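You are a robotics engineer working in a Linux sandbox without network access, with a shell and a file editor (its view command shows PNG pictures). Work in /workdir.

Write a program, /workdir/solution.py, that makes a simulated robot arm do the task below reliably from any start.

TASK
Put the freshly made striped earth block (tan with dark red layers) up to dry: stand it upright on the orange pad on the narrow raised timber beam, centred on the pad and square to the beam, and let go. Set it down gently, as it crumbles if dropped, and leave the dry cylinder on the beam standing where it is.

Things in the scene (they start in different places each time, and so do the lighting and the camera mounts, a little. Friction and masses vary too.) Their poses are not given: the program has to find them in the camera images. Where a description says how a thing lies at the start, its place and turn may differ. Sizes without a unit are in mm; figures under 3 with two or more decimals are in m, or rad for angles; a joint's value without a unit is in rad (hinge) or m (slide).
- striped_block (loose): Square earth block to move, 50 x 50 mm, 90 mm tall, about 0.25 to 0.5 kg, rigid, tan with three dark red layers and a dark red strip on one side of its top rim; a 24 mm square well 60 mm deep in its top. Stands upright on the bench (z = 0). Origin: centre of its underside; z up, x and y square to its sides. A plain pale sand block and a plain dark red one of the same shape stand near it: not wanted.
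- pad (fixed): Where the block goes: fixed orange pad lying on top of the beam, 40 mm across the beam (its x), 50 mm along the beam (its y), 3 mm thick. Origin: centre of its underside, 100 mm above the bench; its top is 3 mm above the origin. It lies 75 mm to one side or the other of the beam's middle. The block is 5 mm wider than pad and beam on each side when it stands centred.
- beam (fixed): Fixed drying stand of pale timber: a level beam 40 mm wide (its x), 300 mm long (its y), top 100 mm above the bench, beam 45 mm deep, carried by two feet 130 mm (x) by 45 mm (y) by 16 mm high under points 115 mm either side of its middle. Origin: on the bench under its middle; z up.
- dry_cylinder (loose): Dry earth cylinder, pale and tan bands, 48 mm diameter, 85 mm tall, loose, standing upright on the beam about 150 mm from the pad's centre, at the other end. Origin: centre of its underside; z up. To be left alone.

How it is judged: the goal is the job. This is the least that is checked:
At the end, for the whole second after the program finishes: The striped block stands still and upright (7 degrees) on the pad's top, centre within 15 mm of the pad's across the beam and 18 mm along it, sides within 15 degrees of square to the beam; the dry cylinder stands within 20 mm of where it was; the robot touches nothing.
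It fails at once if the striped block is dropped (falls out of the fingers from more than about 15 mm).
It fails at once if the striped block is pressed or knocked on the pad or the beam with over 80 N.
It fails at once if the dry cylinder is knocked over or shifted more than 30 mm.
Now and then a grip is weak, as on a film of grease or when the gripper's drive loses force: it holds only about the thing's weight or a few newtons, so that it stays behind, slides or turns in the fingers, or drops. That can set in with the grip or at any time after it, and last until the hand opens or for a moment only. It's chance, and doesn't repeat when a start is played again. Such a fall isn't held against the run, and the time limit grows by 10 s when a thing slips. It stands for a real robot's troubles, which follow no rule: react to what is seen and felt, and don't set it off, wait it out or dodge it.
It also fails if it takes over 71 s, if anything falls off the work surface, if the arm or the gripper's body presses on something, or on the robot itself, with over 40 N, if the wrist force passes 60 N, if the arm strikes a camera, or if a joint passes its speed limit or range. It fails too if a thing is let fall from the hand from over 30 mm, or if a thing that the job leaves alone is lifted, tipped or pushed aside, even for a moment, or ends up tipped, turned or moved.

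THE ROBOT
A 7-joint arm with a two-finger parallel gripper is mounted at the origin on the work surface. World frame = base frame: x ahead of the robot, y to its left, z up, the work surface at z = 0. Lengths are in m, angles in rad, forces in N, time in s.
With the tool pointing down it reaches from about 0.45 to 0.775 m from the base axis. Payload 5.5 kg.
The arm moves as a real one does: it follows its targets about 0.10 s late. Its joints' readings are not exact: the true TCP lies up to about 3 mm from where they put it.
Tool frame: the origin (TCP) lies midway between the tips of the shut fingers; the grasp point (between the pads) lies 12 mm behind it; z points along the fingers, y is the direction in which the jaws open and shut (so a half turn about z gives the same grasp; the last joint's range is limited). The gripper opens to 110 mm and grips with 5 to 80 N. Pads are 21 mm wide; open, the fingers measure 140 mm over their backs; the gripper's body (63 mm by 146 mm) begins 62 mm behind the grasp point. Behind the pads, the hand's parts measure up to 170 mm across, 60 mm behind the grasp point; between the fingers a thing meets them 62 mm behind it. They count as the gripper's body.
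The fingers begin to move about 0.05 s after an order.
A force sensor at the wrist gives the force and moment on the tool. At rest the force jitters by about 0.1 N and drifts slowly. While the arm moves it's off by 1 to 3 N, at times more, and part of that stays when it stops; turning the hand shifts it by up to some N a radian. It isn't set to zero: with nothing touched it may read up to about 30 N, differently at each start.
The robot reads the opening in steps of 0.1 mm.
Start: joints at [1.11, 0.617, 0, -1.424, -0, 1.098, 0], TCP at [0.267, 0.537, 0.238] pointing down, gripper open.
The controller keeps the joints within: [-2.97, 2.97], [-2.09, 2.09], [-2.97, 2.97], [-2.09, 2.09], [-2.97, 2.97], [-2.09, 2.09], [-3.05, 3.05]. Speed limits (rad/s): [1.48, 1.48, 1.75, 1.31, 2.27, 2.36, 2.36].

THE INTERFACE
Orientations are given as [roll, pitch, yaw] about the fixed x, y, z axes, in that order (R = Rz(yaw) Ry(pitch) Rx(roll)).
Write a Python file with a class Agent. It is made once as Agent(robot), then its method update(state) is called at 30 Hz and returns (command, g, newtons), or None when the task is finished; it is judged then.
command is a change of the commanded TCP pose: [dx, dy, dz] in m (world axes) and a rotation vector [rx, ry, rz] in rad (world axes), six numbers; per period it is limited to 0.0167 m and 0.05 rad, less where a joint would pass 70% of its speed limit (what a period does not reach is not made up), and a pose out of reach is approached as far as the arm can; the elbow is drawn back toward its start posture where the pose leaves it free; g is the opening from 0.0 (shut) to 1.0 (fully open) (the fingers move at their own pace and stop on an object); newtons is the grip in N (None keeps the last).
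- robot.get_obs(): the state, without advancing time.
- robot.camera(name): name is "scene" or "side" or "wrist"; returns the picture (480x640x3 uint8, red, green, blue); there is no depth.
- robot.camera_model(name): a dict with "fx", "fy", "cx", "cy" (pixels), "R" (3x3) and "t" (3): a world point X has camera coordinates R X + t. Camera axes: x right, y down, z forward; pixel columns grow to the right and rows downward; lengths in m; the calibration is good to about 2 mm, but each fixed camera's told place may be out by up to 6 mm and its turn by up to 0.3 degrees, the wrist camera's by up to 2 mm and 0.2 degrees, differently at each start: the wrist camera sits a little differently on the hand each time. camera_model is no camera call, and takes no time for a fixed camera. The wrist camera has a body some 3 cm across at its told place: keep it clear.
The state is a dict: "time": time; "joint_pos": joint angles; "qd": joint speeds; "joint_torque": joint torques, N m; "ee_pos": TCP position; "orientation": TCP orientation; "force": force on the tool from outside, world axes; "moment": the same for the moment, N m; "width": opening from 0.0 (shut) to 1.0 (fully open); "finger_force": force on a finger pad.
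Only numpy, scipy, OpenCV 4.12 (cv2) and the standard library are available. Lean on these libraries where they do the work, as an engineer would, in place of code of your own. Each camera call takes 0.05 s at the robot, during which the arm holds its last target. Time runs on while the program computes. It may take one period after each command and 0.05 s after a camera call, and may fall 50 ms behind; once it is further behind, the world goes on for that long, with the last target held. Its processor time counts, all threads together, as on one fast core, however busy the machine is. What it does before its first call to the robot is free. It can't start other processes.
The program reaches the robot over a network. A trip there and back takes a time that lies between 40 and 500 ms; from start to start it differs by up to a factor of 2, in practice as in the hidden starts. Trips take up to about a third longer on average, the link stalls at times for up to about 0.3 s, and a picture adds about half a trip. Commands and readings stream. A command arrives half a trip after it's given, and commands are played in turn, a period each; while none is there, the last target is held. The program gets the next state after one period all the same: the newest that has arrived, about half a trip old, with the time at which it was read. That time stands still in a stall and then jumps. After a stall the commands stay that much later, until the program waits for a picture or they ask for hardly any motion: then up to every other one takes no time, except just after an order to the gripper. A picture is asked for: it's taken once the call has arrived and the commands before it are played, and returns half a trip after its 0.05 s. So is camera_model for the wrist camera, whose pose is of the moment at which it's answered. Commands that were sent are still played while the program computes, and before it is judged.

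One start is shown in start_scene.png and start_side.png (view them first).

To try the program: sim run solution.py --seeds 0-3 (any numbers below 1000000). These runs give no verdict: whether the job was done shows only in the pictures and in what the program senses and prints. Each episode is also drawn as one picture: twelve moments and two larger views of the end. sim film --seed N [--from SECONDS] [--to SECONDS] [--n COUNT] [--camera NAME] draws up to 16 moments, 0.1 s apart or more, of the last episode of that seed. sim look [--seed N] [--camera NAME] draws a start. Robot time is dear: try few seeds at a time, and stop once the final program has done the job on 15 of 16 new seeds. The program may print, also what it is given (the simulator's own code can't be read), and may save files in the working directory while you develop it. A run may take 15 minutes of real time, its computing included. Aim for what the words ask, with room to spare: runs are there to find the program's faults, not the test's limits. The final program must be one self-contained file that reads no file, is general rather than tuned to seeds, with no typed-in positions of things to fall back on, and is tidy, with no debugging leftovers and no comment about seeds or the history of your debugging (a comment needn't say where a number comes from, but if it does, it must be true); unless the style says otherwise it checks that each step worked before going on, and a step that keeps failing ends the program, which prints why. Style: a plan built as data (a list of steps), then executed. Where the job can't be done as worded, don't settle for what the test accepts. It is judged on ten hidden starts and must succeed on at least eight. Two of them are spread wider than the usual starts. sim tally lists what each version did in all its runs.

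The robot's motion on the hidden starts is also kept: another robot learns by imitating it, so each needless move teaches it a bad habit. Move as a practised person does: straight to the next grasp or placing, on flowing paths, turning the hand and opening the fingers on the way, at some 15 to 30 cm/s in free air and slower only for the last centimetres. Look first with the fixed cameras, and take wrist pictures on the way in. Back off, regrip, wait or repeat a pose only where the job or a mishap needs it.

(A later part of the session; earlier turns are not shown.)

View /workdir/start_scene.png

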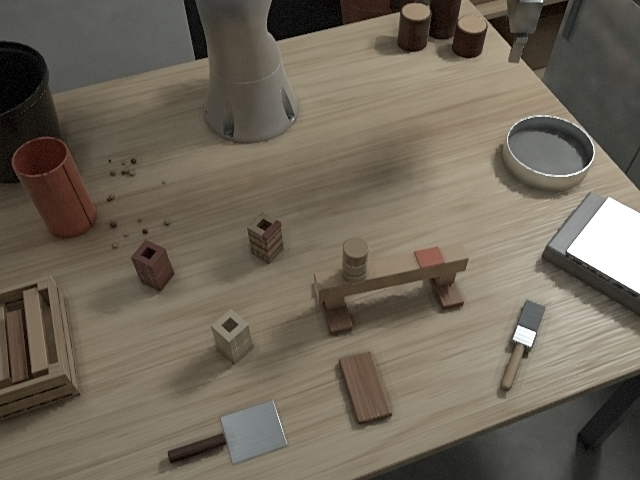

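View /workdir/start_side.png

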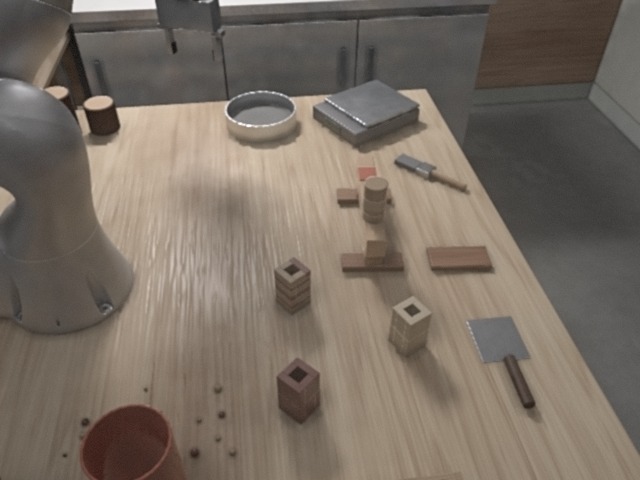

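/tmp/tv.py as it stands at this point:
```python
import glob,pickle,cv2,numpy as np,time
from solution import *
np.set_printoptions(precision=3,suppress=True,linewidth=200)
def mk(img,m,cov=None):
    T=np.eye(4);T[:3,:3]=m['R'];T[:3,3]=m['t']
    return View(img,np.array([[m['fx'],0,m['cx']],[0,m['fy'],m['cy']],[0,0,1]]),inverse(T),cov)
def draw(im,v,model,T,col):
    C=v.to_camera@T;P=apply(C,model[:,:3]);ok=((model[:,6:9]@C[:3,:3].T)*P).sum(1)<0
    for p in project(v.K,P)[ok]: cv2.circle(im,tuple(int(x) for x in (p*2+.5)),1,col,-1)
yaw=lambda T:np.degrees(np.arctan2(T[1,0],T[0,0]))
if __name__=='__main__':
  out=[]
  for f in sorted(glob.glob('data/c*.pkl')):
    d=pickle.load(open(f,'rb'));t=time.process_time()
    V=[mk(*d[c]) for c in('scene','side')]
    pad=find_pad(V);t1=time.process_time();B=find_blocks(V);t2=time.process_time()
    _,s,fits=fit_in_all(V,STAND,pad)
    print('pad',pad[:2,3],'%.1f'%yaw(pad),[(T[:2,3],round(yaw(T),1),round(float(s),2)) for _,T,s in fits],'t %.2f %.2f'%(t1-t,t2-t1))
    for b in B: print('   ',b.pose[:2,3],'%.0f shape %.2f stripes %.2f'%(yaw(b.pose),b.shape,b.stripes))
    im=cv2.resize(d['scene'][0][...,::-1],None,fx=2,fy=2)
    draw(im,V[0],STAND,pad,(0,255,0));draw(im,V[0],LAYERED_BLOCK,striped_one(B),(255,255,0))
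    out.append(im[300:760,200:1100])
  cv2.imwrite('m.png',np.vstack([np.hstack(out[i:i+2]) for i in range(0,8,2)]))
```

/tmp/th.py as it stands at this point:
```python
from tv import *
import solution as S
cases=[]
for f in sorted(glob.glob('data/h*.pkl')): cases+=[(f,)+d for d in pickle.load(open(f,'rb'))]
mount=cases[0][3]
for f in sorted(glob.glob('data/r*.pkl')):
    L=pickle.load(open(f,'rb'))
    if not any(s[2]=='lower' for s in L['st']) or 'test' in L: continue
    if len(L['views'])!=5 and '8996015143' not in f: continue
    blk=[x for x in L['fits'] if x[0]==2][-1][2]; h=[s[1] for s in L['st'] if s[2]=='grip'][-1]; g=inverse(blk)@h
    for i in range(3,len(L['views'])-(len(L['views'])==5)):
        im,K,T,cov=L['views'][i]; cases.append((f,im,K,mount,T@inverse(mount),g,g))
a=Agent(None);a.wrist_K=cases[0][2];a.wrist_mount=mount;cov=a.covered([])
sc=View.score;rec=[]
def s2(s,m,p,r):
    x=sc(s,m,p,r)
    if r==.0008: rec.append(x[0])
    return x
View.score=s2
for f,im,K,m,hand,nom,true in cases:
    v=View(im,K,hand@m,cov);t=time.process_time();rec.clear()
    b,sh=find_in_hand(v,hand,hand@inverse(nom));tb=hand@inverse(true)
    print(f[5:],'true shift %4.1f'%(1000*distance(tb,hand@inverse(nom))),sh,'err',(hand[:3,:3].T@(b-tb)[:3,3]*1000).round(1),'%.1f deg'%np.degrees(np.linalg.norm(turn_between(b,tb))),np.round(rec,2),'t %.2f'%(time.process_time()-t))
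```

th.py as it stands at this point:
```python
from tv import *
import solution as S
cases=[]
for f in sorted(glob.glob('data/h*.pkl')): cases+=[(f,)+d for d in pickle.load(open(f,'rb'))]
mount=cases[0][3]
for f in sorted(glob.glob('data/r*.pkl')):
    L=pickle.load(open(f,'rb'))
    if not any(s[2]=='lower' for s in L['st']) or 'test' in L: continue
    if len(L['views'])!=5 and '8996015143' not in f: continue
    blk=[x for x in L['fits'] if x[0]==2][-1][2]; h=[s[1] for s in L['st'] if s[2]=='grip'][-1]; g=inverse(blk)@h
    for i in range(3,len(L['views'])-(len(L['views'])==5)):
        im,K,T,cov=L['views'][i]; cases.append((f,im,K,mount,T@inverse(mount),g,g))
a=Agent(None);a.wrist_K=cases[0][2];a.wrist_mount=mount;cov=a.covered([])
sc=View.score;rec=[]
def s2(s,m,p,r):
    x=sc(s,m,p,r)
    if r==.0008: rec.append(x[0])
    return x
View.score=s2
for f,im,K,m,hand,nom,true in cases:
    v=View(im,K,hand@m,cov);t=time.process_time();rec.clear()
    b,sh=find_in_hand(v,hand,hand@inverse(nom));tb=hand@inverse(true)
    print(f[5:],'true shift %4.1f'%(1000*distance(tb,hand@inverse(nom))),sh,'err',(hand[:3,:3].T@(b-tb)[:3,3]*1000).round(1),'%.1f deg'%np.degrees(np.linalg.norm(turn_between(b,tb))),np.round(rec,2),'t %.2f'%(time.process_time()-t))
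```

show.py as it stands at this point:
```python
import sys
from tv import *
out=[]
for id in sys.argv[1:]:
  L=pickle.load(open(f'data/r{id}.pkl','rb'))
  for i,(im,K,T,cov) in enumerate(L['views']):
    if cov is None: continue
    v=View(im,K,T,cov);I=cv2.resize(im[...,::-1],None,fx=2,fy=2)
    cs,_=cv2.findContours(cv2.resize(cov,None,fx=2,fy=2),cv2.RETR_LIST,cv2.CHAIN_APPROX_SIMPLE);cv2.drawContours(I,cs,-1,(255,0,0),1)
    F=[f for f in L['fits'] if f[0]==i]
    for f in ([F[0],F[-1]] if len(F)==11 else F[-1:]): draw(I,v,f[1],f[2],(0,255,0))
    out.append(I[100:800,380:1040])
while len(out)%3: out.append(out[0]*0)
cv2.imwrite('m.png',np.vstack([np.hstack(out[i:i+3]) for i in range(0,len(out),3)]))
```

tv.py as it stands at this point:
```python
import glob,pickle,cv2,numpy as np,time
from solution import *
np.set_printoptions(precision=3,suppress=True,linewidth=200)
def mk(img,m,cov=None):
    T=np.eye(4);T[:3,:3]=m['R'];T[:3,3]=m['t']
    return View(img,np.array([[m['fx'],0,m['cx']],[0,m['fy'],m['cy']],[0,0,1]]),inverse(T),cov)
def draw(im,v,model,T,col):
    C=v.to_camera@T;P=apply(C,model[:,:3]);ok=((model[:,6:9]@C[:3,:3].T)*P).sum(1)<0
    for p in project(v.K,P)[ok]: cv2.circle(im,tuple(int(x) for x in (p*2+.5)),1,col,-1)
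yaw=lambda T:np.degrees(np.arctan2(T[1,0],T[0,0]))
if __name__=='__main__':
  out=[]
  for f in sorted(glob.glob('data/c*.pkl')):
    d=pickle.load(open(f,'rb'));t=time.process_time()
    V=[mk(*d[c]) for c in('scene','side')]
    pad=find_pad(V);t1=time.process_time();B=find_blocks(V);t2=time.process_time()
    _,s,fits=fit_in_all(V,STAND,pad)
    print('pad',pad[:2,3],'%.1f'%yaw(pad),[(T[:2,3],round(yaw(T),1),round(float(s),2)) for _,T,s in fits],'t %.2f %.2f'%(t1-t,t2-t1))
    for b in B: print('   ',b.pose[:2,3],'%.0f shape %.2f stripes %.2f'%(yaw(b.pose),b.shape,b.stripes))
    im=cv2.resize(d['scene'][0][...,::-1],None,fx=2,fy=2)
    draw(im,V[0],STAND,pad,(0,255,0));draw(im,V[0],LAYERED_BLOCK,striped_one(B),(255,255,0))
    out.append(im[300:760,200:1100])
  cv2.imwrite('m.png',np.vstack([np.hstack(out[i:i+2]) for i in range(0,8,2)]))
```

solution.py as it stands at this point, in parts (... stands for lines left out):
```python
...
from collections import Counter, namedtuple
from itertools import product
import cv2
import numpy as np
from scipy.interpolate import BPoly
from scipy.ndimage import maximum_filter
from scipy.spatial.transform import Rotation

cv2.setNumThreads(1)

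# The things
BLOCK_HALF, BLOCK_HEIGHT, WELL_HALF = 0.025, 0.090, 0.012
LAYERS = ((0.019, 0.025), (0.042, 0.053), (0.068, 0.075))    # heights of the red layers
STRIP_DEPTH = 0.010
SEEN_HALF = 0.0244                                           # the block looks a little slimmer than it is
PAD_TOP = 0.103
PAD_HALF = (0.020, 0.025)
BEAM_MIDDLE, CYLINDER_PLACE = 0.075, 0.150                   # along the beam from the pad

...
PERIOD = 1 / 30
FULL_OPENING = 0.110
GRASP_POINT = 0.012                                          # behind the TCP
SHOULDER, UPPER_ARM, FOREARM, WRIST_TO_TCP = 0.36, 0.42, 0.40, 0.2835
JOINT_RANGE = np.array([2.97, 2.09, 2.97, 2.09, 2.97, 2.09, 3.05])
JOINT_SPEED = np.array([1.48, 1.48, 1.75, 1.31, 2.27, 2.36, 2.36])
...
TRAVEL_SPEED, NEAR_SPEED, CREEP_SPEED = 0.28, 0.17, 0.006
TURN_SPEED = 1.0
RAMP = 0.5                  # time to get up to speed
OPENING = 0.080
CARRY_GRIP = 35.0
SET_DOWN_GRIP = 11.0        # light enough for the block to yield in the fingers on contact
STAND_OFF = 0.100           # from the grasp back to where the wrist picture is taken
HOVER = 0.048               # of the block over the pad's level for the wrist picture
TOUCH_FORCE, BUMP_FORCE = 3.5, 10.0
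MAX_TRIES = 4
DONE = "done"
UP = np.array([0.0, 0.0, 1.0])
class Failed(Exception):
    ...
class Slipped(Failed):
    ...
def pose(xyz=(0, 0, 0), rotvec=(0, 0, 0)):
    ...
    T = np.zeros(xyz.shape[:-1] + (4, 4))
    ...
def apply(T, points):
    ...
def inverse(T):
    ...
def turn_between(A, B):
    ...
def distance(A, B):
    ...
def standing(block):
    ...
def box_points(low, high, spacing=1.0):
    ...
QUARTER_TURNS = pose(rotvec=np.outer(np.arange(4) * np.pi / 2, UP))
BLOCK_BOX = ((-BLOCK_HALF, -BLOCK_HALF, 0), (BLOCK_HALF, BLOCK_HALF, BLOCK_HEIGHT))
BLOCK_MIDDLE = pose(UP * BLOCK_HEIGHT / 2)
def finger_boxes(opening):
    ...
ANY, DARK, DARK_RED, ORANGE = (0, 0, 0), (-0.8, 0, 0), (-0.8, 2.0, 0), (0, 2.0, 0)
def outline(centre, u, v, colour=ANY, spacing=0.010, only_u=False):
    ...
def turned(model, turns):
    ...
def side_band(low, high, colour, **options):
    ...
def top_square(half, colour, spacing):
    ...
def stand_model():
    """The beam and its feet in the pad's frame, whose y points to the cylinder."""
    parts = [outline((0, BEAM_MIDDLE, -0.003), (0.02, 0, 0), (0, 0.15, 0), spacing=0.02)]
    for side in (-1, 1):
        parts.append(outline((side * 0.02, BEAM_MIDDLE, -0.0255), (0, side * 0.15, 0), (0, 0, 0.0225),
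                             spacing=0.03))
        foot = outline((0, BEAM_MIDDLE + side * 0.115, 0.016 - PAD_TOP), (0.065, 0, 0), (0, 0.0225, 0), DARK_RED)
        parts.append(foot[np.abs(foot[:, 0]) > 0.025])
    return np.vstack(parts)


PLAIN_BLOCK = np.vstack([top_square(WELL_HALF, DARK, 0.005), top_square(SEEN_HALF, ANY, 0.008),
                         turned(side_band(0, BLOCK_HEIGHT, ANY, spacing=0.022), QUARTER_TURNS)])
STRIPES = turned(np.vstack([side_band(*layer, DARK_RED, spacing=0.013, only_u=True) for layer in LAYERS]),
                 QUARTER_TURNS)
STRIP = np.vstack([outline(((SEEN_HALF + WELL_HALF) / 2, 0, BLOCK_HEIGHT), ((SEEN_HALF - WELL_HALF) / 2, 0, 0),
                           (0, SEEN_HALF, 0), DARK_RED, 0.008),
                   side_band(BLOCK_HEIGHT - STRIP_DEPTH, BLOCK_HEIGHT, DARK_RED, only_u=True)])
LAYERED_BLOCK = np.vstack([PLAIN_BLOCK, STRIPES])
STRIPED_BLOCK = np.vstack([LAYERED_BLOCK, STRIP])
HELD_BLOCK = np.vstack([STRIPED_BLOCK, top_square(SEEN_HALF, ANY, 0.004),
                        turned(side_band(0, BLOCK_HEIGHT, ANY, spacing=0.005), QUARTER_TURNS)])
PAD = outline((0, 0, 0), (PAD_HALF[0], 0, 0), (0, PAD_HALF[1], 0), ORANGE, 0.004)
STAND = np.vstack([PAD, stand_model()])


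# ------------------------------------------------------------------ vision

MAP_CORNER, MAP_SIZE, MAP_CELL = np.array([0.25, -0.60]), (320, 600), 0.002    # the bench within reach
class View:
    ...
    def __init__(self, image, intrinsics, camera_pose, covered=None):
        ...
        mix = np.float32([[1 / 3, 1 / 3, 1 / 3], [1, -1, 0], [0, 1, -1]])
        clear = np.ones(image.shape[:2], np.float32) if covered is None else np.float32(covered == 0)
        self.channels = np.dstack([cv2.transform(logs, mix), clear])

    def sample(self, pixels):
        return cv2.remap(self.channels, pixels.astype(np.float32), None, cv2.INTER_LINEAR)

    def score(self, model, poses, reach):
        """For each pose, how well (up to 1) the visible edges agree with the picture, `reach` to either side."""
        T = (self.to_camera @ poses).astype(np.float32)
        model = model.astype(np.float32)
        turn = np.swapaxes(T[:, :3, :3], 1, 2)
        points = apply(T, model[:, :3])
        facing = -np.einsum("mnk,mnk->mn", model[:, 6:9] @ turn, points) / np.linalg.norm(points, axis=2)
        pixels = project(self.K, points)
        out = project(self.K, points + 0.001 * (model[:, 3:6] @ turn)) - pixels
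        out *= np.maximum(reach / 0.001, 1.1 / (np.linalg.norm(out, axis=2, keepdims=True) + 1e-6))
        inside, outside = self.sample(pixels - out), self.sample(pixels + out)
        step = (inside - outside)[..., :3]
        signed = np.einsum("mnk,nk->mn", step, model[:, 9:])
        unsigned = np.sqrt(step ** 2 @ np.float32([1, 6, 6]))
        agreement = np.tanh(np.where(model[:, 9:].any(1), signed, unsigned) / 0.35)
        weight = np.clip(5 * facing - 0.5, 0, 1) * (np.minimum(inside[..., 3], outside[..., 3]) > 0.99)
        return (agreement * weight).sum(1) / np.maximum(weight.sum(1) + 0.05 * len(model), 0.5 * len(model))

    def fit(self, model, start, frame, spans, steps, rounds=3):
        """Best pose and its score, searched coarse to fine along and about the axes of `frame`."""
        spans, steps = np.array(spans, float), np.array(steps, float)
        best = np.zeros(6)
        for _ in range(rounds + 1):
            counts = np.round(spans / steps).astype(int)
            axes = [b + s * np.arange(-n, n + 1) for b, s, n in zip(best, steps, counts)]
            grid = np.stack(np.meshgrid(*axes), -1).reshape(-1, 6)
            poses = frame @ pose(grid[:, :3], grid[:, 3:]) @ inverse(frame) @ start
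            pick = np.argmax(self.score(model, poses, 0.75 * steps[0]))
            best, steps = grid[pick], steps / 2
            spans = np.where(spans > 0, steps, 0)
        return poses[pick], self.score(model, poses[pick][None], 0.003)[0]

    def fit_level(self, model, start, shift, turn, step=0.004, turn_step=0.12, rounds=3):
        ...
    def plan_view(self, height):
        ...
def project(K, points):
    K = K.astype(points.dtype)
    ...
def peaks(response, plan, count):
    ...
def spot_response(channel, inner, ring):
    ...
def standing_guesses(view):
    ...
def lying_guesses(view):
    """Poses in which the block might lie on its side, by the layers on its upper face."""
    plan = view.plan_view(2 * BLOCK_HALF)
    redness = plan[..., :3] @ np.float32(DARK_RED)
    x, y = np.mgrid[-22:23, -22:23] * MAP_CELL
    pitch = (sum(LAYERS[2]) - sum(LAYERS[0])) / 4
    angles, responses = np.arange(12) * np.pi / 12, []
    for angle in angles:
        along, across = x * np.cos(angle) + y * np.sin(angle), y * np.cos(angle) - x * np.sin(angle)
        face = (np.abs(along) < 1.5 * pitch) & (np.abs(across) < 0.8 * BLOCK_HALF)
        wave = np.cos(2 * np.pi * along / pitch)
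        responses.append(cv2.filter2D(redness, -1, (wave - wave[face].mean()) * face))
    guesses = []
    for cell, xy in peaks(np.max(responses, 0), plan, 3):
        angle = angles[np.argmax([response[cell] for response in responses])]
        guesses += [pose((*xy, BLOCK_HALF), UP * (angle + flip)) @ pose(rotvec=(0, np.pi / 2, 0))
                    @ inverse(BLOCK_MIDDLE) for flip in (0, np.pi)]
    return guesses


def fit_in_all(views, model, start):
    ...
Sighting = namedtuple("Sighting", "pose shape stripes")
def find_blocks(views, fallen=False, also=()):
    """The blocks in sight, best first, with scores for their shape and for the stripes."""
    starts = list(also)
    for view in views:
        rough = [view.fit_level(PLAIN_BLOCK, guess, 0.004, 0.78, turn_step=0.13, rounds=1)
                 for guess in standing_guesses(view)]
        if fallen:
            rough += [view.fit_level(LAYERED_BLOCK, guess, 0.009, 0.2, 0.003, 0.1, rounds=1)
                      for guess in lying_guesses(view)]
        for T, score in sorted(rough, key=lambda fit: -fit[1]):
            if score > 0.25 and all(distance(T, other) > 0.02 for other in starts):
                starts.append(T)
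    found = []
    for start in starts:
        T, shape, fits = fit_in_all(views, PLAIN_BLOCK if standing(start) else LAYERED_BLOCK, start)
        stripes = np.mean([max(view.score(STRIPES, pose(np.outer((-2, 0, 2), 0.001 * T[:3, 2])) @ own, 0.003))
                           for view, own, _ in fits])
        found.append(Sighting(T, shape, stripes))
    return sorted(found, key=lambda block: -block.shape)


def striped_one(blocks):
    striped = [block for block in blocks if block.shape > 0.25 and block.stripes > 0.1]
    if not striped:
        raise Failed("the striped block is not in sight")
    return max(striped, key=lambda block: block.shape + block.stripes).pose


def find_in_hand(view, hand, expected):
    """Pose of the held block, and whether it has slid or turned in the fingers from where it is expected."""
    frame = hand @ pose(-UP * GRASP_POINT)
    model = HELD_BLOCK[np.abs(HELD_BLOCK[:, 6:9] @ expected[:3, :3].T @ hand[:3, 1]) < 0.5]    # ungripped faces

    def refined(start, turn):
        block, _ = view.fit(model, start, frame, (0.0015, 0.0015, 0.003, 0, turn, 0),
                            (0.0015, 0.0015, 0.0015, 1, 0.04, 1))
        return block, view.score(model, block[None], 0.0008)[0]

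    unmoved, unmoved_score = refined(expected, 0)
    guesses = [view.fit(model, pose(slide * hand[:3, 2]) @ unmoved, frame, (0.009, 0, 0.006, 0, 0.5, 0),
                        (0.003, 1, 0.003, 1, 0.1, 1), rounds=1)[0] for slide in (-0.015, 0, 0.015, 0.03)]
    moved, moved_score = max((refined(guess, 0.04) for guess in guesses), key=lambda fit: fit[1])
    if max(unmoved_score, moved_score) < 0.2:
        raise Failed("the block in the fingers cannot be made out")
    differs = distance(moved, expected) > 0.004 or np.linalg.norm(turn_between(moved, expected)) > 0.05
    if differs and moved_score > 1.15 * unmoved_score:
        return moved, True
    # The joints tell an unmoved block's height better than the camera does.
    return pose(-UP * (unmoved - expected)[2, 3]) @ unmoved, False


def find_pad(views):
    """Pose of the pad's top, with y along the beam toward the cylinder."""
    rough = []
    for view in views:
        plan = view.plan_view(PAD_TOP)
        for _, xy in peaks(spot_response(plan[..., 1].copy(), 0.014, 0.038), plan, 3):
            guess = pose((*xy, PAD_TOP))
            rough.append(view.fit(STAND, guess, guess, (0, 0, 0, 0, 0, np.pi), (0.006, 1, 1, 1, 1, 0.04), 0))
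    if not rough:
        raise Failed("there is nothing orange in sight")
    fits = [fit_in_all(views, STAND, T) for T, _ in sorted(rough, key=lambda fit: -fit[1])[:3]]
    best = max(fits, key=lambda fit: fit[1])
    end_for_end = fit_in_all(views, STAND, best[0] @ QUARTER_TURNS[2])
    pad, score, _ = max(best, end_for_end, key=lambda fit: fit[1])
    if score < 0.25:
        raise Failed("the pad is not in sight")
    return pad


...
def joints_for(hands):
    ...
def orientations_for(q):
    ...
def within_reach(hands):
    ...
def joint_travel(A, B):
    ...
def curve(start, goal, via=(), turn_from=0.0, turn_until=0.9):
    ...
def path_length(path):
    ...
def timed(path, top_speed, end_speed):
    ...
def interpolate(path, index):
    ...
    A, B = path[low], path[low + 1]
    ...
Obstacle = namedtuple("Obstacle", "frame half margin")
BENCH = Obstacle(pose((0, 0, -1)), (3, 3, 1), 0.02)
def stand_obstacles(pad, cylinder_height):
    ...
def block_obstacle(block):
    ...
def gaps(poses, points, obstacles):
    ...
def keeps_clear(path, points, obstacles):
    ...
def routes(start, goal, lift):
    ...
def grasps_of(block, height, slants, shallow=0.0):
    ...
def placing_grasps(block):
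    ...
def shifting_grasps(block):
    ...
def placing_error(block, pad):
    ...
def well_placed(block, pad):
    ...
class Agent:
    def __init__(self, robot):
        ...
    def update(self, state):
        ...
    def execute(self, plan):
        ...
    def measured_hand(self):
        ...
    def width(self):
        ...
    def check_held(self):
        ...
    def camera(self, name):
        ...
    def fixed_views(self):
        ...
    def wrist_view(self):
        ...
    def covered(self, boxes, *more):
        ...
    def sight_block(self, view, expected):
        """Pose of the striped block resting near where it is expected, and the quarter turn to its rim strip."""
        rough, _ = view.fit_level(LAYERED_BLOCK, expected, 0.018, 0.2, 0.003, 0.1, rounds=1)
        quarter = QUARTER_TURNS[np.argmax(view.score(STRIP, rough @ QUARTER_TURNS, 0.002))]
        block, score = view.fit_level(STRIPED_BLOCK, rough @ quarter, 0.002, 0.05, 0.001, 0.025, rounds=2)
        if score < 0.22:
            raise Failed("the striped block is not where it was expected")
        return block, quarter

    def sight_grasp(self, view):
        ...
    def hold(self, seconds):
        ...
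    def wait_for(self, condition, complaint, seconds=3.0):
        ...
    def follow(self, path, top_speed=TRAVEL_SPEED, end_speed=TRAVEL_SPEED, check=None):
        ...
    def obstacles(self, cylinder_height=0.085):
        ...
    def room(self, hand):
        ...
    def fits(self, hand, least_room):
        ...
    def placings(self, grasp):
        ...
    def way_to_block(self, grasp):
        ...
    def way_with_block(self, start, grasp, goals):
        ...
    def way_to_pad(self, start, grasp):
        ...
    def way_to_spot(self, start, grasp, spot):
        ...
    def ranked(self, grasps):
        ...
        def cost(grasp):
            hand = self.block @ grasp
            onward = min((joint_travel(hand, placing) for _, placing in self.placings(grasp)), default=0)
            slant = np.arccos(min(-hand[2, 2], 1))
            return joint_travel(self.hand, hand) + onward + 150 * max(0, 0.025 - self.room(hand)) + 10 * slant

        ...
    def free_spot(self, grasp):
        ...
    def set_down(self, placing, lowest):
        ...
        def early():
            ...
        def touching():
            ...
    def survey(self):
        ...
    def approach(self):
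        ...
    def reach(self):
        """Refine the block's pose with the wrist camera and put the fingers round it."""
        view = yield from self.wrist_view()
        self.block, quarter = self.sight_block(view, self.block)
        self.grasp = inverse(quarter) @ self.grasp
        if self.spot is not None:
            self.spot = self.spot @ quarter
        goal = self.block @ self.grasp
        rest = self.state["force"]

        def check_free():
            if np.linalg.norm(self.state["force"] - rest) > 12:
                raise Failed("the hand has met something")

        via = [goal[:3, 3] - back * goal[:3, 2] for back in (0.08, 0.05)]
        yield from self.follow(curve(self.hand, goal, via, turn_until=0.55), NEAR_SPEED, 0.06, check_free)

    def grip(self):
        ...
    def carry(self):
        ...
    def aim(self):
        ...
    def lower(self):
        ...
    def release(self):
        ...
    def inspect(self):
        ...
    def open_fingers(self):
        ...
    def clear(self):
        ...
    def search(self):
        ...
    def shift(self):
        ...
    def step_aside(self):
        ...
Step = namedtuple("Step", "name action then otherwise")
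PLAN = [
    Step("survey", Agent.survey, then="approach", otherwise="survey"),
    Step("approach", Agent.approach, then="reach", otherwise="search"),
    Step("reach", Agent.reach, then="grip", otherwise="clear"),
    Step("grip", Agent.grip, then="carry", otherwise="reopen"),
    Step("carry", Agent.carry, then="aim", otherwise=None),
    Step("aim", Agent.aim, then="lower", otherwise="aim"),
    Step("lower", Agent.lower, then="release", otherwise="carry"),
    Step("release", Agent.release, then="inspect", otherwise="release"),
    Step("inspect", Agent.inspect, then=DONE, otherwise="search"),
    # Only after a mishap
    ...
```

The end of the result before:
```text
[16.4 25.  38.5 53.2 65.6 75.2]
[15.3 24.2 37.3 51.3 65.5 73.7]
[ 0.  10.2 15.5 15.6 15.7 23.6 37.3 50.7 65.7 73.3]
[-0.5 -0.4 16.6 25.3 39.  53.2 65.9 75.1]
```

```bash
cd /workdir; python - <<'E'
s=open('solution.py').read()
def rep(a,b,n=1):
    global s
    assert s.count(a)==n,a
    s=s.replace(a,b)
def between(a,b,new):
    global s
    i=s.index(a);j=s.index(b,i);s=s[:i]+new+s[j:]
rep("((0.019, 0.025), (0.042, 0.053), (0.068, 0.075))    # heights of the red layers","((0.0165, 0.025), (0.0385, 0.053), (0.066, 0.075))  # heights of the red layers")
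between("PLAIN_BLOCK = ","PAD = outline(",'''def strip_model():
    """The red strip on the +x side of the rim, as seen from the top and from three sides."""
    middle, half = (SEEN_HALF + WELL_HALF) / 2, (SEEN_HALF - WELL_HALF) / 2
    ends = [outline((middle, side * SEEN_HALF, BLOCK_HEIGHT - STRIP_DEPTH / 2), (-side * half, 0, 0),
                    (0, 0, STRIP_DEPTH / 2), DARK_RED, 0.004) for side in (-1, 1)]
    return np.vstack([outline((middle, 0, BLOCK_HEIGHT), (half, 0, 0), (0, SEEN_HALF, 0), DARK_RED, 0.008),
                      side_band(BLOCK_HEIGHT - STRIP_DEPTH, BLOCK_HEIGHT, DARK_RED, only_u=True), *ends])


WELL = top_square(WELL_HALF, DARK, 0.005)
STRIP = strip_model()
STRIPES = turned(np.vstack([side_band(*layer, DARK_RED, spacing=0.013, only_u=True) for layer in LAYERS]),
                 QUARTER_TURNS)
PLAIN_BLOCK = np.vstack([WELL, top_square(SEEN_HALF, ANY, 0.008),
                         turned(side_band(0, BLOCK_HEIGHT, ANY, spacing=0.022), QUARTER_TURNS)])
LAYERED_BLOCK = np.vstack([PLAIN_BLOCK, STRIPES])
STRIPED_BLOCK = np.vstack([LAYERED_BLOCK, STRIP, top_square(SEEN_HALF, ANY, 0.004),
                           turned(side_band(0, BLOCK_HEIGHT, ANY, spacing=0.005), QUARTER_TURNS)])
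''')
rep("\n\n\ndef strip_model","\n\n\ndef strip_model") if False else None
rep('''    def score(self, model, poses, reach):
        """For each pose, how well (up to 1) the visible edges agree with the picture, `reach` to either side."""
''','''    def evidence(self, model, poses, reach):
        """For each pose, the visible edges' summed agreement with the picture `reach` to either side, and their count."""
''')
rep('''        return (agreement * weight).sum(1) / np.maximum(weight.sum(1) + 0.05 * len(model), 0.5 * len(model))

    def fit(self, model, start, frame, spans, steps, rounds=3):''','''        return (agreement * weight).sum(1), weight.sum(1)

    def score(self, model, poses, reach, least_count=0.0):
        """Mean agreement, up to 1, over at least `least_count` edges, so that hiding edges gains nothing."""
        total, count = self.evidence(model, poses, reach)
        return total / (np.maximum(count, least_count) + 0.05 * len(model))

    def fit(self, model, start, frame, spans, steps, rounds=3, least_count=0.0):''')
rep("poses, 0.75 * steps[0]))","poses, 0.75 * steps[0], least_count))")
between("def find_in_hand(","    if max(unmoved_score",'''def find_in_hand(view, hand, expected):
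    """Pose of the held block, and whether it has slid or turned in the fingers from where it is expected."""
    frame = hand @ pose(-UP * GRASP_POINT)
    ungripped = np.abs(STRIPED_BLOCK[:, 6:9] @ expected[:3, :3].T @ hand[:3, 1]) < 0.5
    model = STRIPED_BLOCK[ungripped]
    count = 1.1 * view.evidence(model, expected[None], 0)[1][0]

    def refined(start, turn):
        block, _ = view.fit(model, start, frame, (0.0015, 0.0015, 0.003, 0, turn, 0),
                            (0.0015, 0.0015, 0.0015, 1, 0.04, 1), 3, count)
        return block, view.score(model, block[None], 0.0008, count)[0]

    unmoved, unmoved_score = refined(expected, 0)
    guesses = [view.fit(model, pose(-UP * slide) @ unmoved, frame, (0.009, 0, 0.006, 0, 0.5, 0),
                        (0.003, 1, 0.003, 1, 0.1, 1), 1, count)[0] for slide in (-0.015, 0, 0.015, 0.03)]
    moved, moved_score = max((refined(guess, 0.04) for guess in guesses), key=lambda fit: fit[1])
''')
rep('''        guesses += [pose((*xy, BLOCK_HALF), UP * (angle + flip)) @ pose(rotvec=(0, np.pi / 2, 0))
                    @ inverse(BLOCK_MIDDLE) for flip in (0, np.pi)]
    return guesses
''','''        guesses.append(pose((*xy, BLOCK_HALF), UP * angle) @ pose(rotvec=(0, np.pi / 2, 0)) @ inverse(BLOCK_MIDDLE))
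    return guesses


def top_end_lead(view, block):
    """By how many edges of well and strip a lying block's pose beats the same pose end for end."""
    def support(T):
        near = [view.fit_level(LAYERED_BLOCK, T, 0.002, 0, 0.002, rounds=2)[0]][0]
        total, count = view.evidence(np.vstack([WELL, STRIP]), near @ QUARTER_TURNS, 0.002)
        return (total - 0.2 * count).max()

    return support(block) - support(end_for_end(block))


def end_for_end(block):
    middle = (block @ BLOCK_MIDDLE)[:3, 3]
    return pose(middle, UP * np.pi) @ pose(-middle) @ block
'''.replace("[view.fit_level(LAYERED_BLOCK, T, 0.002, 0, 0.002, rounds=2)[0]][0]","view.fit_level(LAYERED_BLOCK, T, 0.002, 0, 0.002, rounds=2)[0]"))
rep("all(distance(T, other) > 0.02 for other in starts)","all(distance(T @ BLOCK_MIDDLE, other @ BLOCK_MIDDLE) > 0.015 for other in starts)")
rep('''        found.append(Sighting(''','''        if not standing(T) and sum(top_end_lead(view, own) for view, own, _ in fits) < 0:
            T = end_for_end(T)
        found.append(Sighting(''')
rep("    end_for_end = fit_in_all(views, STAND","    reversed_ = fit_in_all(views, STAND".replace("reversed_","other_way"))
rep("max(best, end_for_end,","max(best, other_way,")
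rep('''        self.grasp = inverse(quarter) @ self.grasp
''','''        if not standing(self.block) and top_end_lead(view, self.block) < -3:
            self.block = end_for_end(self.block)
            return "approach"
        self.grasp = inverse(quarter) @ self.grasp
''')
rep('''            slant = np.arccos(min(-hand[2, 2], 1))
            return joint_travel(self.hand, hand) + onward + 150 * max(0, 0.025 - self.room(hand)) + 10 * slant
''','''            slants = np.arccos(np.minimum([-hand[2, 2], abs(grasp[2, 2])], 1))
            cramped = max(0, 0.025 - self.room(hand))
            return joint_travel(self.hand, hand) + onward + 150 * cramped + 20 * (slants ** 2).sum()
''')
rep("rough, _ = view.fit_level(LAYERED_BLOCK, expected, 0.018, 0.2, 0.003, 0.1, rounds=1)","rough, _ = view.fit_level(LAYERED_BLOCK, expected, 0.018, 0.2, 0.003, 0.1, rounds=2)")
rep("np.argmax(view.score(STRIP, rough @ QUARTER_TURNS, 0.002))","np.argmax(view.evidence(STRIP, rough @ QUARTER_TURNS, 0.002)[0])")
open('solution.py','w').write(s)
t=open('th.py').read().replace("def s2(s,m,p,r):","def s2(s,m,p,r,*k):").replace("x=sc(s,m,p,r)","x=sc(s,m,p,r,*k)")
t=t.replace("    if not any(s[2]=='lower'","    if len(f)<20: continue\n    if not any(s[2]=='lower'")
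open('th.py','w').write(t)
E
cat > tl.py <<'E'
from tv import *
import sys,solution as S
tel=S.top_end_lead
def t2(v,b):
    r=tel(v,b);print('      lead',v.name,'%.1f'%r,(b@BLOCK_MIDDLE)[:2,3],b[:2,2]);return r
S.top_end_lead=t2
for id in sys.argv[1:]:
    L=pickle.load(open(f'data/r{id}.pkl','rb'));V=[View(*v) for v in L['views'][2:6]]
    for v,n in zip(V,('wrist','scene','side','reach')): v.name=n
    t=time.process_time();B=find_blocks(V[:3],True);print(id,'t',time.process_time()-t)
    for b in B: print('   ',(b.pose@BLOCK_MIDDLE)[:3,3],b.pose[:3,2],'shape %.2f stripes %.2f'%(b.shape,b.stripes))
    a=Agent(None);b,_=a.sight_block(V[3],striped_one(B));t2(V[3],b);print('   score',V[3].score(STRIPED_BLOCK,b[None],.003))
E
export OMP_NUM_THREADS=1; python th.py | head -28; python tv.py | grep -v "stripes -\?0.0" | grep -v pad; python tl.py 323809077 323745315 323742060 323747227 9342170495 9342129448
```

```text
h9064081691.pkl true shift  1.3 False err [-1.  0.  0.] 0.0 deg [0.45 0.39 0.46 0.38 0.36] t 0.41
h9064081691.pkl true shift  7.2 True err [-0.4 -0.  -0.6] 0.3 deg [0.28 0.31 0.48 0.48 0.38] t 0.39
h9064081691.pkl true shift 18.8 True err [-0.2 -0.   0.1] 0.3 deg [0.32 0.33 0.45 0.52 0.41] t 0.29
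h9064081691.pkl true shift 29.1 True err [-22.8  -0.5   2.8] 13.5 deg [0.22 0.26 0.26 0.34 0.35] t 0.37
h9064081691.pkl true shift 28.2 True err [ 0.1 -0.  -1.4] 0.6 deg [0.31 0.29 0.33 0.49 0.51] t 0.37
h9064081691.pkl true shift 33.4 True err [-0.2 -0.  -0.4] 0.3 deg [0.34 0.31 0.35 0.36 0.52] t 0.29
h9064085991.pkl true shift  2.8 False err [-1.3 -0.5  0. ] 0.0 deg [0.5  0.46 0.52 0.43 0.39] t 0.24
h9064085991.pkl true shift  7.0 True err [-0.9 -0.4 -0.4] 0.3 deg [0.45 0.38 0.53 0.53 0.39] t 0.28
h9064085991.pkl true shift 18.1 True err [ 0.1 -0.2  1. ] 0.6 deg [0.39 0.38 0.59 0.6  0.43] t 0.27
h9064085991.pkl true shift 29.5 True err [-24.5   2.9  -1.2] 12.0 deg [0.24 0.28 0.27 0.26 0.29] t 0.36
h9064085991.pkl true shift 28.0 True err [-2.8  4.5 -4.2] 0.9 deg [0.25 0.37 0.36 0.46 0.46] t 0.30
h9064085991.pkl true shift 34.1 True err [ 4.1  4.7 -5.1] 8.0 deg [0.24 0.34 0.41 0.49 0.49] t 0.30
h9064091691.pkl true shift  0.8 False err [-0.8 -0.4 -0. ] 0.0 deg [0.46 0.39 0.47 0.4  0.4 ] t 0.30
h9064091691.pkl true shift  7.5 True err [ 0.5 -0.7  0.7] 0.6 deg [0.29 0.35 0.48 0.47 0.42] t 0.28
h9064091691.pkl true shift 17.5 True err [ 0.8  0.  -0.4] 1.1 deg [0.32 0.39 0.55 0.55 0.42] t 0.31
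h9064091691.pkl true shift 26.7 True err [-23.8  -1.3   7.9] 15.2 deg [0.28 0.27 0.33 0.38 0.38] t 0.27
h9064091691.pkl true shift 28.2 True err [ 0.8 -0.4 -0.3] 0.9 deg [0.33 0.31 0.38 0.53 0.53] t 0.21
h9064091691.pkl true shift 33.6 True err [ 1.3 -0.4 -0.2] 1.1 deg [0.35 0.33 0.36 0.38 0.54] t 0.22
r8917673713.pkl true shift  0.0 False err [1.1 2.3 0. ] 0.0 deg [0.45 0.49 0.47 0.36 0.31] t 0.36
r8918071301.pkl true shift  0.0 False err [-1.3  0.2 -0. ] 0.0 deg [0.47 0.4  0.49 0.39 0.39] t 0.21
r8978144521.pkl true shift  0.0 False err [0.  0.8 0. ] 0.0 deg [0.47 0.43 0.49 0.4  0.41] t 0.21
r8978168659.pkl true shift  0.0 False err [0.8 1.5 0. ] 0.0 deg [0.4  0.38 0.41 0.34 0.33] t 0.22
r8978175790.pkl true shift  0.0 False err [0.  1.1 0. ] 0.0 deg [0.44 0.39 0.44 0.38 0.32] t 0.23
r8978187293.pkl true shift  0.0 False err [0.2 0.6 0. ] 0.0 deg [0.37 0.28 0.38 0.38 0.32] t 0.21
r8995370493.pkl true shift  0.0 False err [-0.4  0.2 -0. ] 0.0 deg [0.46 0.37 0.46 0.33 0.34] t 0.27
r8996015143.pkl true shift  0.0 False err [-0.4  1.5 -0. ] 0.0 deg [0.52 0.53 0.52 0.43 0.36] t 0.27
r8996015143.pkl true shift  0.0 False err [-0.1  1.7 -0. ] 0.0 deg [0.44 0.41 0.45 0.4  0.31] t 0.32
r8996015143.pkl true shift  0.0 False err [-0.3  1.5 -0. ] 0.0 deg [0.52 0.4  0.52 0.44 0.39] t 0.34
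    [ 0.558 -0.099] -7 shape 0.65 stripes 0.50
    [ 0.47  -0.192] 36 shape 0.62 stripes 0.31
    [ 0.653 -0.261] 1 shape 0.72 stripes 0.34
    [ 0.529 -0.255] -2 shape 0.73 stripes 0.52
    [ 0.529 -0.188] 11 shape 0.63 stripes 0.28
    [ 0.534 -0.26 ] 38 shape 0.61 stripes 0.26
    [ 0.707 -0.133] -8 shape 0.60 stripes 0.33
    [ 0.457 -0.036] -28 shape 0.68 stripes 0.38
    [ 0.514 -0.014] -9 shape 0.63 stripes 0.38
    [ 0.651 -0.205] 43 shape 0.64 stripes 0.24
      lead side -3.7 [ 0.576 -0.035] [-0.873  0.487]
      lead scene -17.7 [ 0.575 -0.041] [-0.881  0.474]
      lead wrist 1.6 [ 0.569 -0.059] [-0.937  0.349]
      lead side 0.4 [ 0.56  -0.072] [-0.956  0.292]
      lead side 6.7 [ 0.784 -0.058] [0.34 0.94]
      lead scene 0.4 [ 0.792 -0.054] [0.254 0.967]
323809077 t 2.8640548800000003
    [ 0.468 -0.145  0.045] [0. 0. 1.] shape 0.73 stripes -0.08
    [ 0.576 -0.038  0.025] [ 0.877 -0.481  0.   ] shape 0.63 stripes 0.72
    [ 0.456 -0.307  0.045] [0. 0. 1.] shape 0.59 stripes -0.01
    [ 0.564 -0.066  0.025] [-0.947  0.321  0.   ] shape 0.40 stripes 0.46
    [0.632 0.289 0.045] [0. 0. 1.] shape 0.34 stripes 0.01
    [0.606 0.222 0.045] [0. 0. 1.] shape 0.34 stripes -0.00
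    [0.609 0.262 0.045] [0. 0. 1.] shape 0.32 stripes 0.01
    [0.585 0.085 0.045] [0. 0. 1.] shape 0.31 stripes -0.01
    [ 0.578 -0.061  0.045] [0. 0. 1.] shape 0.30 stripes 0.01
    [0.519 0.238 0.045] [0. 0. 1.] shape 0.29 stripes 0.02
    [ 0.64  -0.07   0.045] [0. 0. 1.] shape 0.27 stripes 0.01
    [ 0.787 -0.056  0.025] [0.308 0.951 0.   ] shape 0.27 stripes 0.32
    [0.718 0.006 0.045] [0. 0. 1.] shape 0.23 stripes 0.01
    [ 0.764 -0.125  0.045] [0. 0. 1.] shape 0.22 stripes 0.01
    [ 0.455 -0.602  0.045] [0. 0. 1.] shape 0.22 stripes -0.00
    [ 0.704 -0.011  0.045] [0. 0. 1.] shape 0.21 stripes 0.01
      lead reach 0.1 [ 0.573 -0.037] [ 0.874 -0.486]
   score [0.521]
      lead scene 3.3 [ 0.613 -0.097] [0.035 0.999]
      lead wrist 0.1 [ 0.61  -0.096] [0.05  0.999]
      lead side 0.8 [ 0.613 -0.117] [0.105 0.994]
      lead scene -0.5 [ 0.614 -0.12 ] [0.015 1.   ]
      lead scene -0.3 [ 0.443 -0.351] [-0.085  0.996]
      lead side 4.9 [ 0.455 -0.346] [-0.085  0.996]
323745315 t 2.2242696859999995
    [ 0.46  -0.344  0.045] [0. 0. 1.] shape 0.79 stripes -0.04
    [ 0.491 -0.103  0.045] [0. 0. 1.] shape 0.63 stripes -0.04
    [ 0.612 -0.097  0.025] [0.042 0.999 0.   ] shape 0.62 stripes 0.74
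    [ 0.613 -0.118  0.025] [0.066 0.998 0.   ] shape 0.39 stripes 0.43
    [0.401 0.137 0.045] [0. 0. 1.] shape 0.29 stripes 0.03
    [0.526 0.18  0.045] [0. 0. 1.] shape 0.25 stripes 0.02
    [ 0.448 -0.349  0.025] [-0.085  0.996  0.   ] shape 0.25 stripes 0.23
    [0.868 0.267 0.045] [0. 0. 1.] shape 0.24 stripes 0.01
    [0.811 0.197 0.045] [0. 0. 1.] shape 0.22 stripes 0.00
    [ 0.748 -0.017  0.045] [0. 0. 1.] shape 0.22 stripes -0.02
    [ 0.724 -0.009  0.045] [0. 0. 1.] shape 0.20 stripes 0.01
    [ 0.715 -0.449  0.045] [0. 0. 1.] shape 0.18 stripes -0.01
      lead reach 0.2 [ 0.611 -0.097] [0.048 0.999]
   score [0.502]
      lead scene 3.2 [ 0.45  -0.071] [0.085 0.996]
      lead wrist 7.3 [ 0.453 -0.072] [0.1   0.995]
      lead scene -6.3 [ 0.581 -0.58 ] [1.    0.015]
      lead wrist 0.0 [ 0.566 -0.593] [ 0.994 -0.105]
      lead wrist 0.0 [ 0.451 -0.095] [0.115 0.993]
      lead scene -0.2 [ 0.448 -0.094] [0.07  0.998]
323742060 t 2.51401788
    [ 0.641 -0.202  0.045] [0. 0. 1.] shape 0.69 stripes -0.06
    [ 0.451 -0.071  0.025] [0.092 0.996 0.   ] shape 0.67 stripes 0.77
    [ 0.467 -0.281  0.045] [0. 0. 1.] shape 0.55 stripes -0.03
    [ 0.45  -0.094  0.025] [-0.093 -0.996  0.   ] shape 0.37 stripes 0.41
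    [ 0.461 -0.04   0.045] [0. 0. 1.] shape 0.32 stripes 0.01
    [0.573 0.188 0.045] [0. 0. 1.] shape 0.31 stripes 0.01
    [0.564 0.15  0.045] [0. 0. 1.] shape 0.26 stripes -0.00
    [0.595 0.072 0.045] [0. 0. 1.] shape 0.26 stripes 0.01
    [0.547 0.013 0.045] [0. 0. 1.] shape 0.24 stripes 0.02
    [ 0.581 -0.58   0.025] [-1.    -0.015  0.   ] shape 0.13 stripes 0.13
      lead reach 7.4 [ 0.452 -0.074] [0.111 0.994]
   score [0.582]
      lead wrist -5.7 [0.547 0.001] [0.035 0.999]
      lead scene -3.8 [ 0.559 -0.003] [0.035 0.999]
      lead scene -0.1 [ 0.557 -0.026] [0.11  0.994]
      lead wrist -0.8 [ 0.546 -0.021] [0.05  0.999]
323747227 t 2.3610171100000006
    [ 0.476 -0.357  0.045] [0. 0. 1.] shape 0.77 stripes -0.05
    [ 0.553 -0.001  0.025] [-0.035 -0.999  0.   ] shape 0.64 stripes 0.74
    [ 0.602 -0.223  0.045] [0. 0. 1.] shape 0.53 stripes -0.03
    [ 0.552 -0.024  0.025] [-0.083 -0.997  0.   ] shape 0.38 stripes 0.41
    [0.559 0.047 0.045] [0. 0. 1.] shape 0.34 stripes 0.04
    [0.526 0.286 0.045] [0. 0. 1.] shape 0.30 stripes 0.02
    [0.508 0.329 0.045] [0. 0. 1.] shape 0.28 stripes 0.03
    [0.86  0.23  0.045] [0. 0. 1.] shape 0.28 stripes 0.03
    [0.525 0.171 0.045] [0. 0. 1.] shape 0.27 stripes 0.01
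    [0.473 0.324 0.045] [0. 0. 1.] shape 0.27 stripes -0.00
      lead reach 6.8 [0.55 0.  ] [-0.035 -0.999]
   score [0.628]
      lead side -4.8 [0.562 0.021] [-0.82   0.572]
      lead scene -19.6 [0.561 0.015] [-0.82   0.572]
      lead scene 3.7 [ 0.447 -0.149] [0.386 0.922]
      lead wrist -1.4 [ 0.45  -0.157] [0.494 0.869]
      lead wrist 3.4 [ 0.552 -0.004] [-0.914  0.405]
      lead side -1.9 [ 0.551 -0.   ] [-0.926  0.377]
      lead side 0.1 [ 0.577 -0.002] [-0.939  0.345]
      lead wrist 0.7 [ 0.556 -0.003] [-0.97   0.244]
9342170495 t 2.470237731000001
    [ 0.468 -0.145  0.045] [0. 0. 1.] shape 0.73 stripes -0.07
    [0.561 0.018 0.025] [ 0.82  -0.572  0.   ] shape 0.64 stripes 0.71
    [ 0.456 -0.306  0.045] [0. 0. 1.] shape 0.58 stripes -0.01
    [ 0.552 -0.002  0.025] [-0.919  0.393  0.   ] shape 0.40 stripes 0.51
    [0.566 0.018 0.045] [0. 0. 1.] shape 0.36 stripes 0.01
    [0.571 0.307 0.045] [0. 0. 1.] shape 0.35 stripes -0.01
    [0.619 0.287 0.045] [0. 0. 1.] shape 0.34 stripes 0.03
    [0.621 0.287 0.045] [0. 0. 1.] shape 0.33 stripes 0.03
    [ 0.567 -0.002  0.025] [-0.955  0.296  0.   ] shape 0.32 stripes 0.39
    [0.519 0.236 0.045] [0. 0. 1.] shape 0.29 stripes -0.01
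    [0.582 0.098 0.045] [0. 0. 1.] shape 0.28 stripes 0.01
    [0.587 0.222 0.045] [0. 0. 1.] shape 0.26 stripes 0.01
    [ 0.624 -0.021  0.045] [0. 0. 1.] shape 0.26 stripes 0.01
    [ 0.448 -0.153  0.025] [0.433 0.901 0.   ] shape 0.24 stripes 0.12
    [0.714 0.02  0.045] [0. 0. 1.] shape 0.21 stripes -0.00
    [0.699 0.003 0.045] [0. 0. 1.] shape 0.20 stripes 0.01
    [ 0.45  -0.586  0.045] [0. 0. 1.] shape 0.19 stripes 0.00
      lead reach 22.2 [0.566 0.015] [ 0.817 -0.577]
   score [0.692]
      lead scene 3.4 [ 0.614 -0.091] [0.02 1.  ]
      lead wrist 0.1 [ 0.61  -0.091] [0.035 0.999]
      lead scene -0.3 [ 0.443 -0.351] [-0.065  0.998]
      lead side 7.9 [ 0.447 -0.346] [-0.065  0.998]
      lead scene 3.4 [ 0.453 -0.373] [-0.213  0.977]
      lead wrist -1.4 [ 0.466 -0.367] [-0.213  0.977]
      lead side 1.7 [ 0.613 -0.111] [0.135 0.991]
      lead scene -0.9 [ 0.61  -0.114] [0.135 0.991]
9342129448 t 2.6747166769999993
    [ 0.46  -0.344  0.045] [0. 0. 1.] shape 0.79 stripes -0.06
    [ 0.491 -0.103  0.045] [0. 0. 1.] shape 0.63 stripes -0.04
    [ 0.612 -0.091  0.025] [0.027 1.    0.   ] shape 0.62 stripes 0.74
    [ 0.612 -0.112  0.025] [0.135 0.991 0.   ] shape 0.40 stripes 0.45
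    [ 0.628 -0.059  0.045] [0. 0. 1.] shape 0.30 stripes 0.05
    [0.401 0.137 0.045] [0. 0. 1.] shape 0.29 stripes 0.02
    [ 0.444 -0.349  0.025] [-0.065  0.998  0.   ] shape 0.25 stripes 0.24
    [ 0.757 -0.02   0.045] [0. 0. 1.] shape 0.25 stripes 0.00
    [0.87  0.267 0.045] [0. 0. 1.] shape 0.24 stripes 0.00
    [ 0.457 -0.371  0.025] [-0.213  0.977  0.   ] shape 0.22 stripes 0.18
    [0.812 0.197 0.045] [0. 0. 1.] shape 0.22 stripes 0.00
    [ 0.722 -0.458  0.045] [0. 0. 1.] shape 0.17 stripes -0.01
      lead reach -0.9 [ 0.612 -0.089] [0.033 0.999]
   score [0.342]
```

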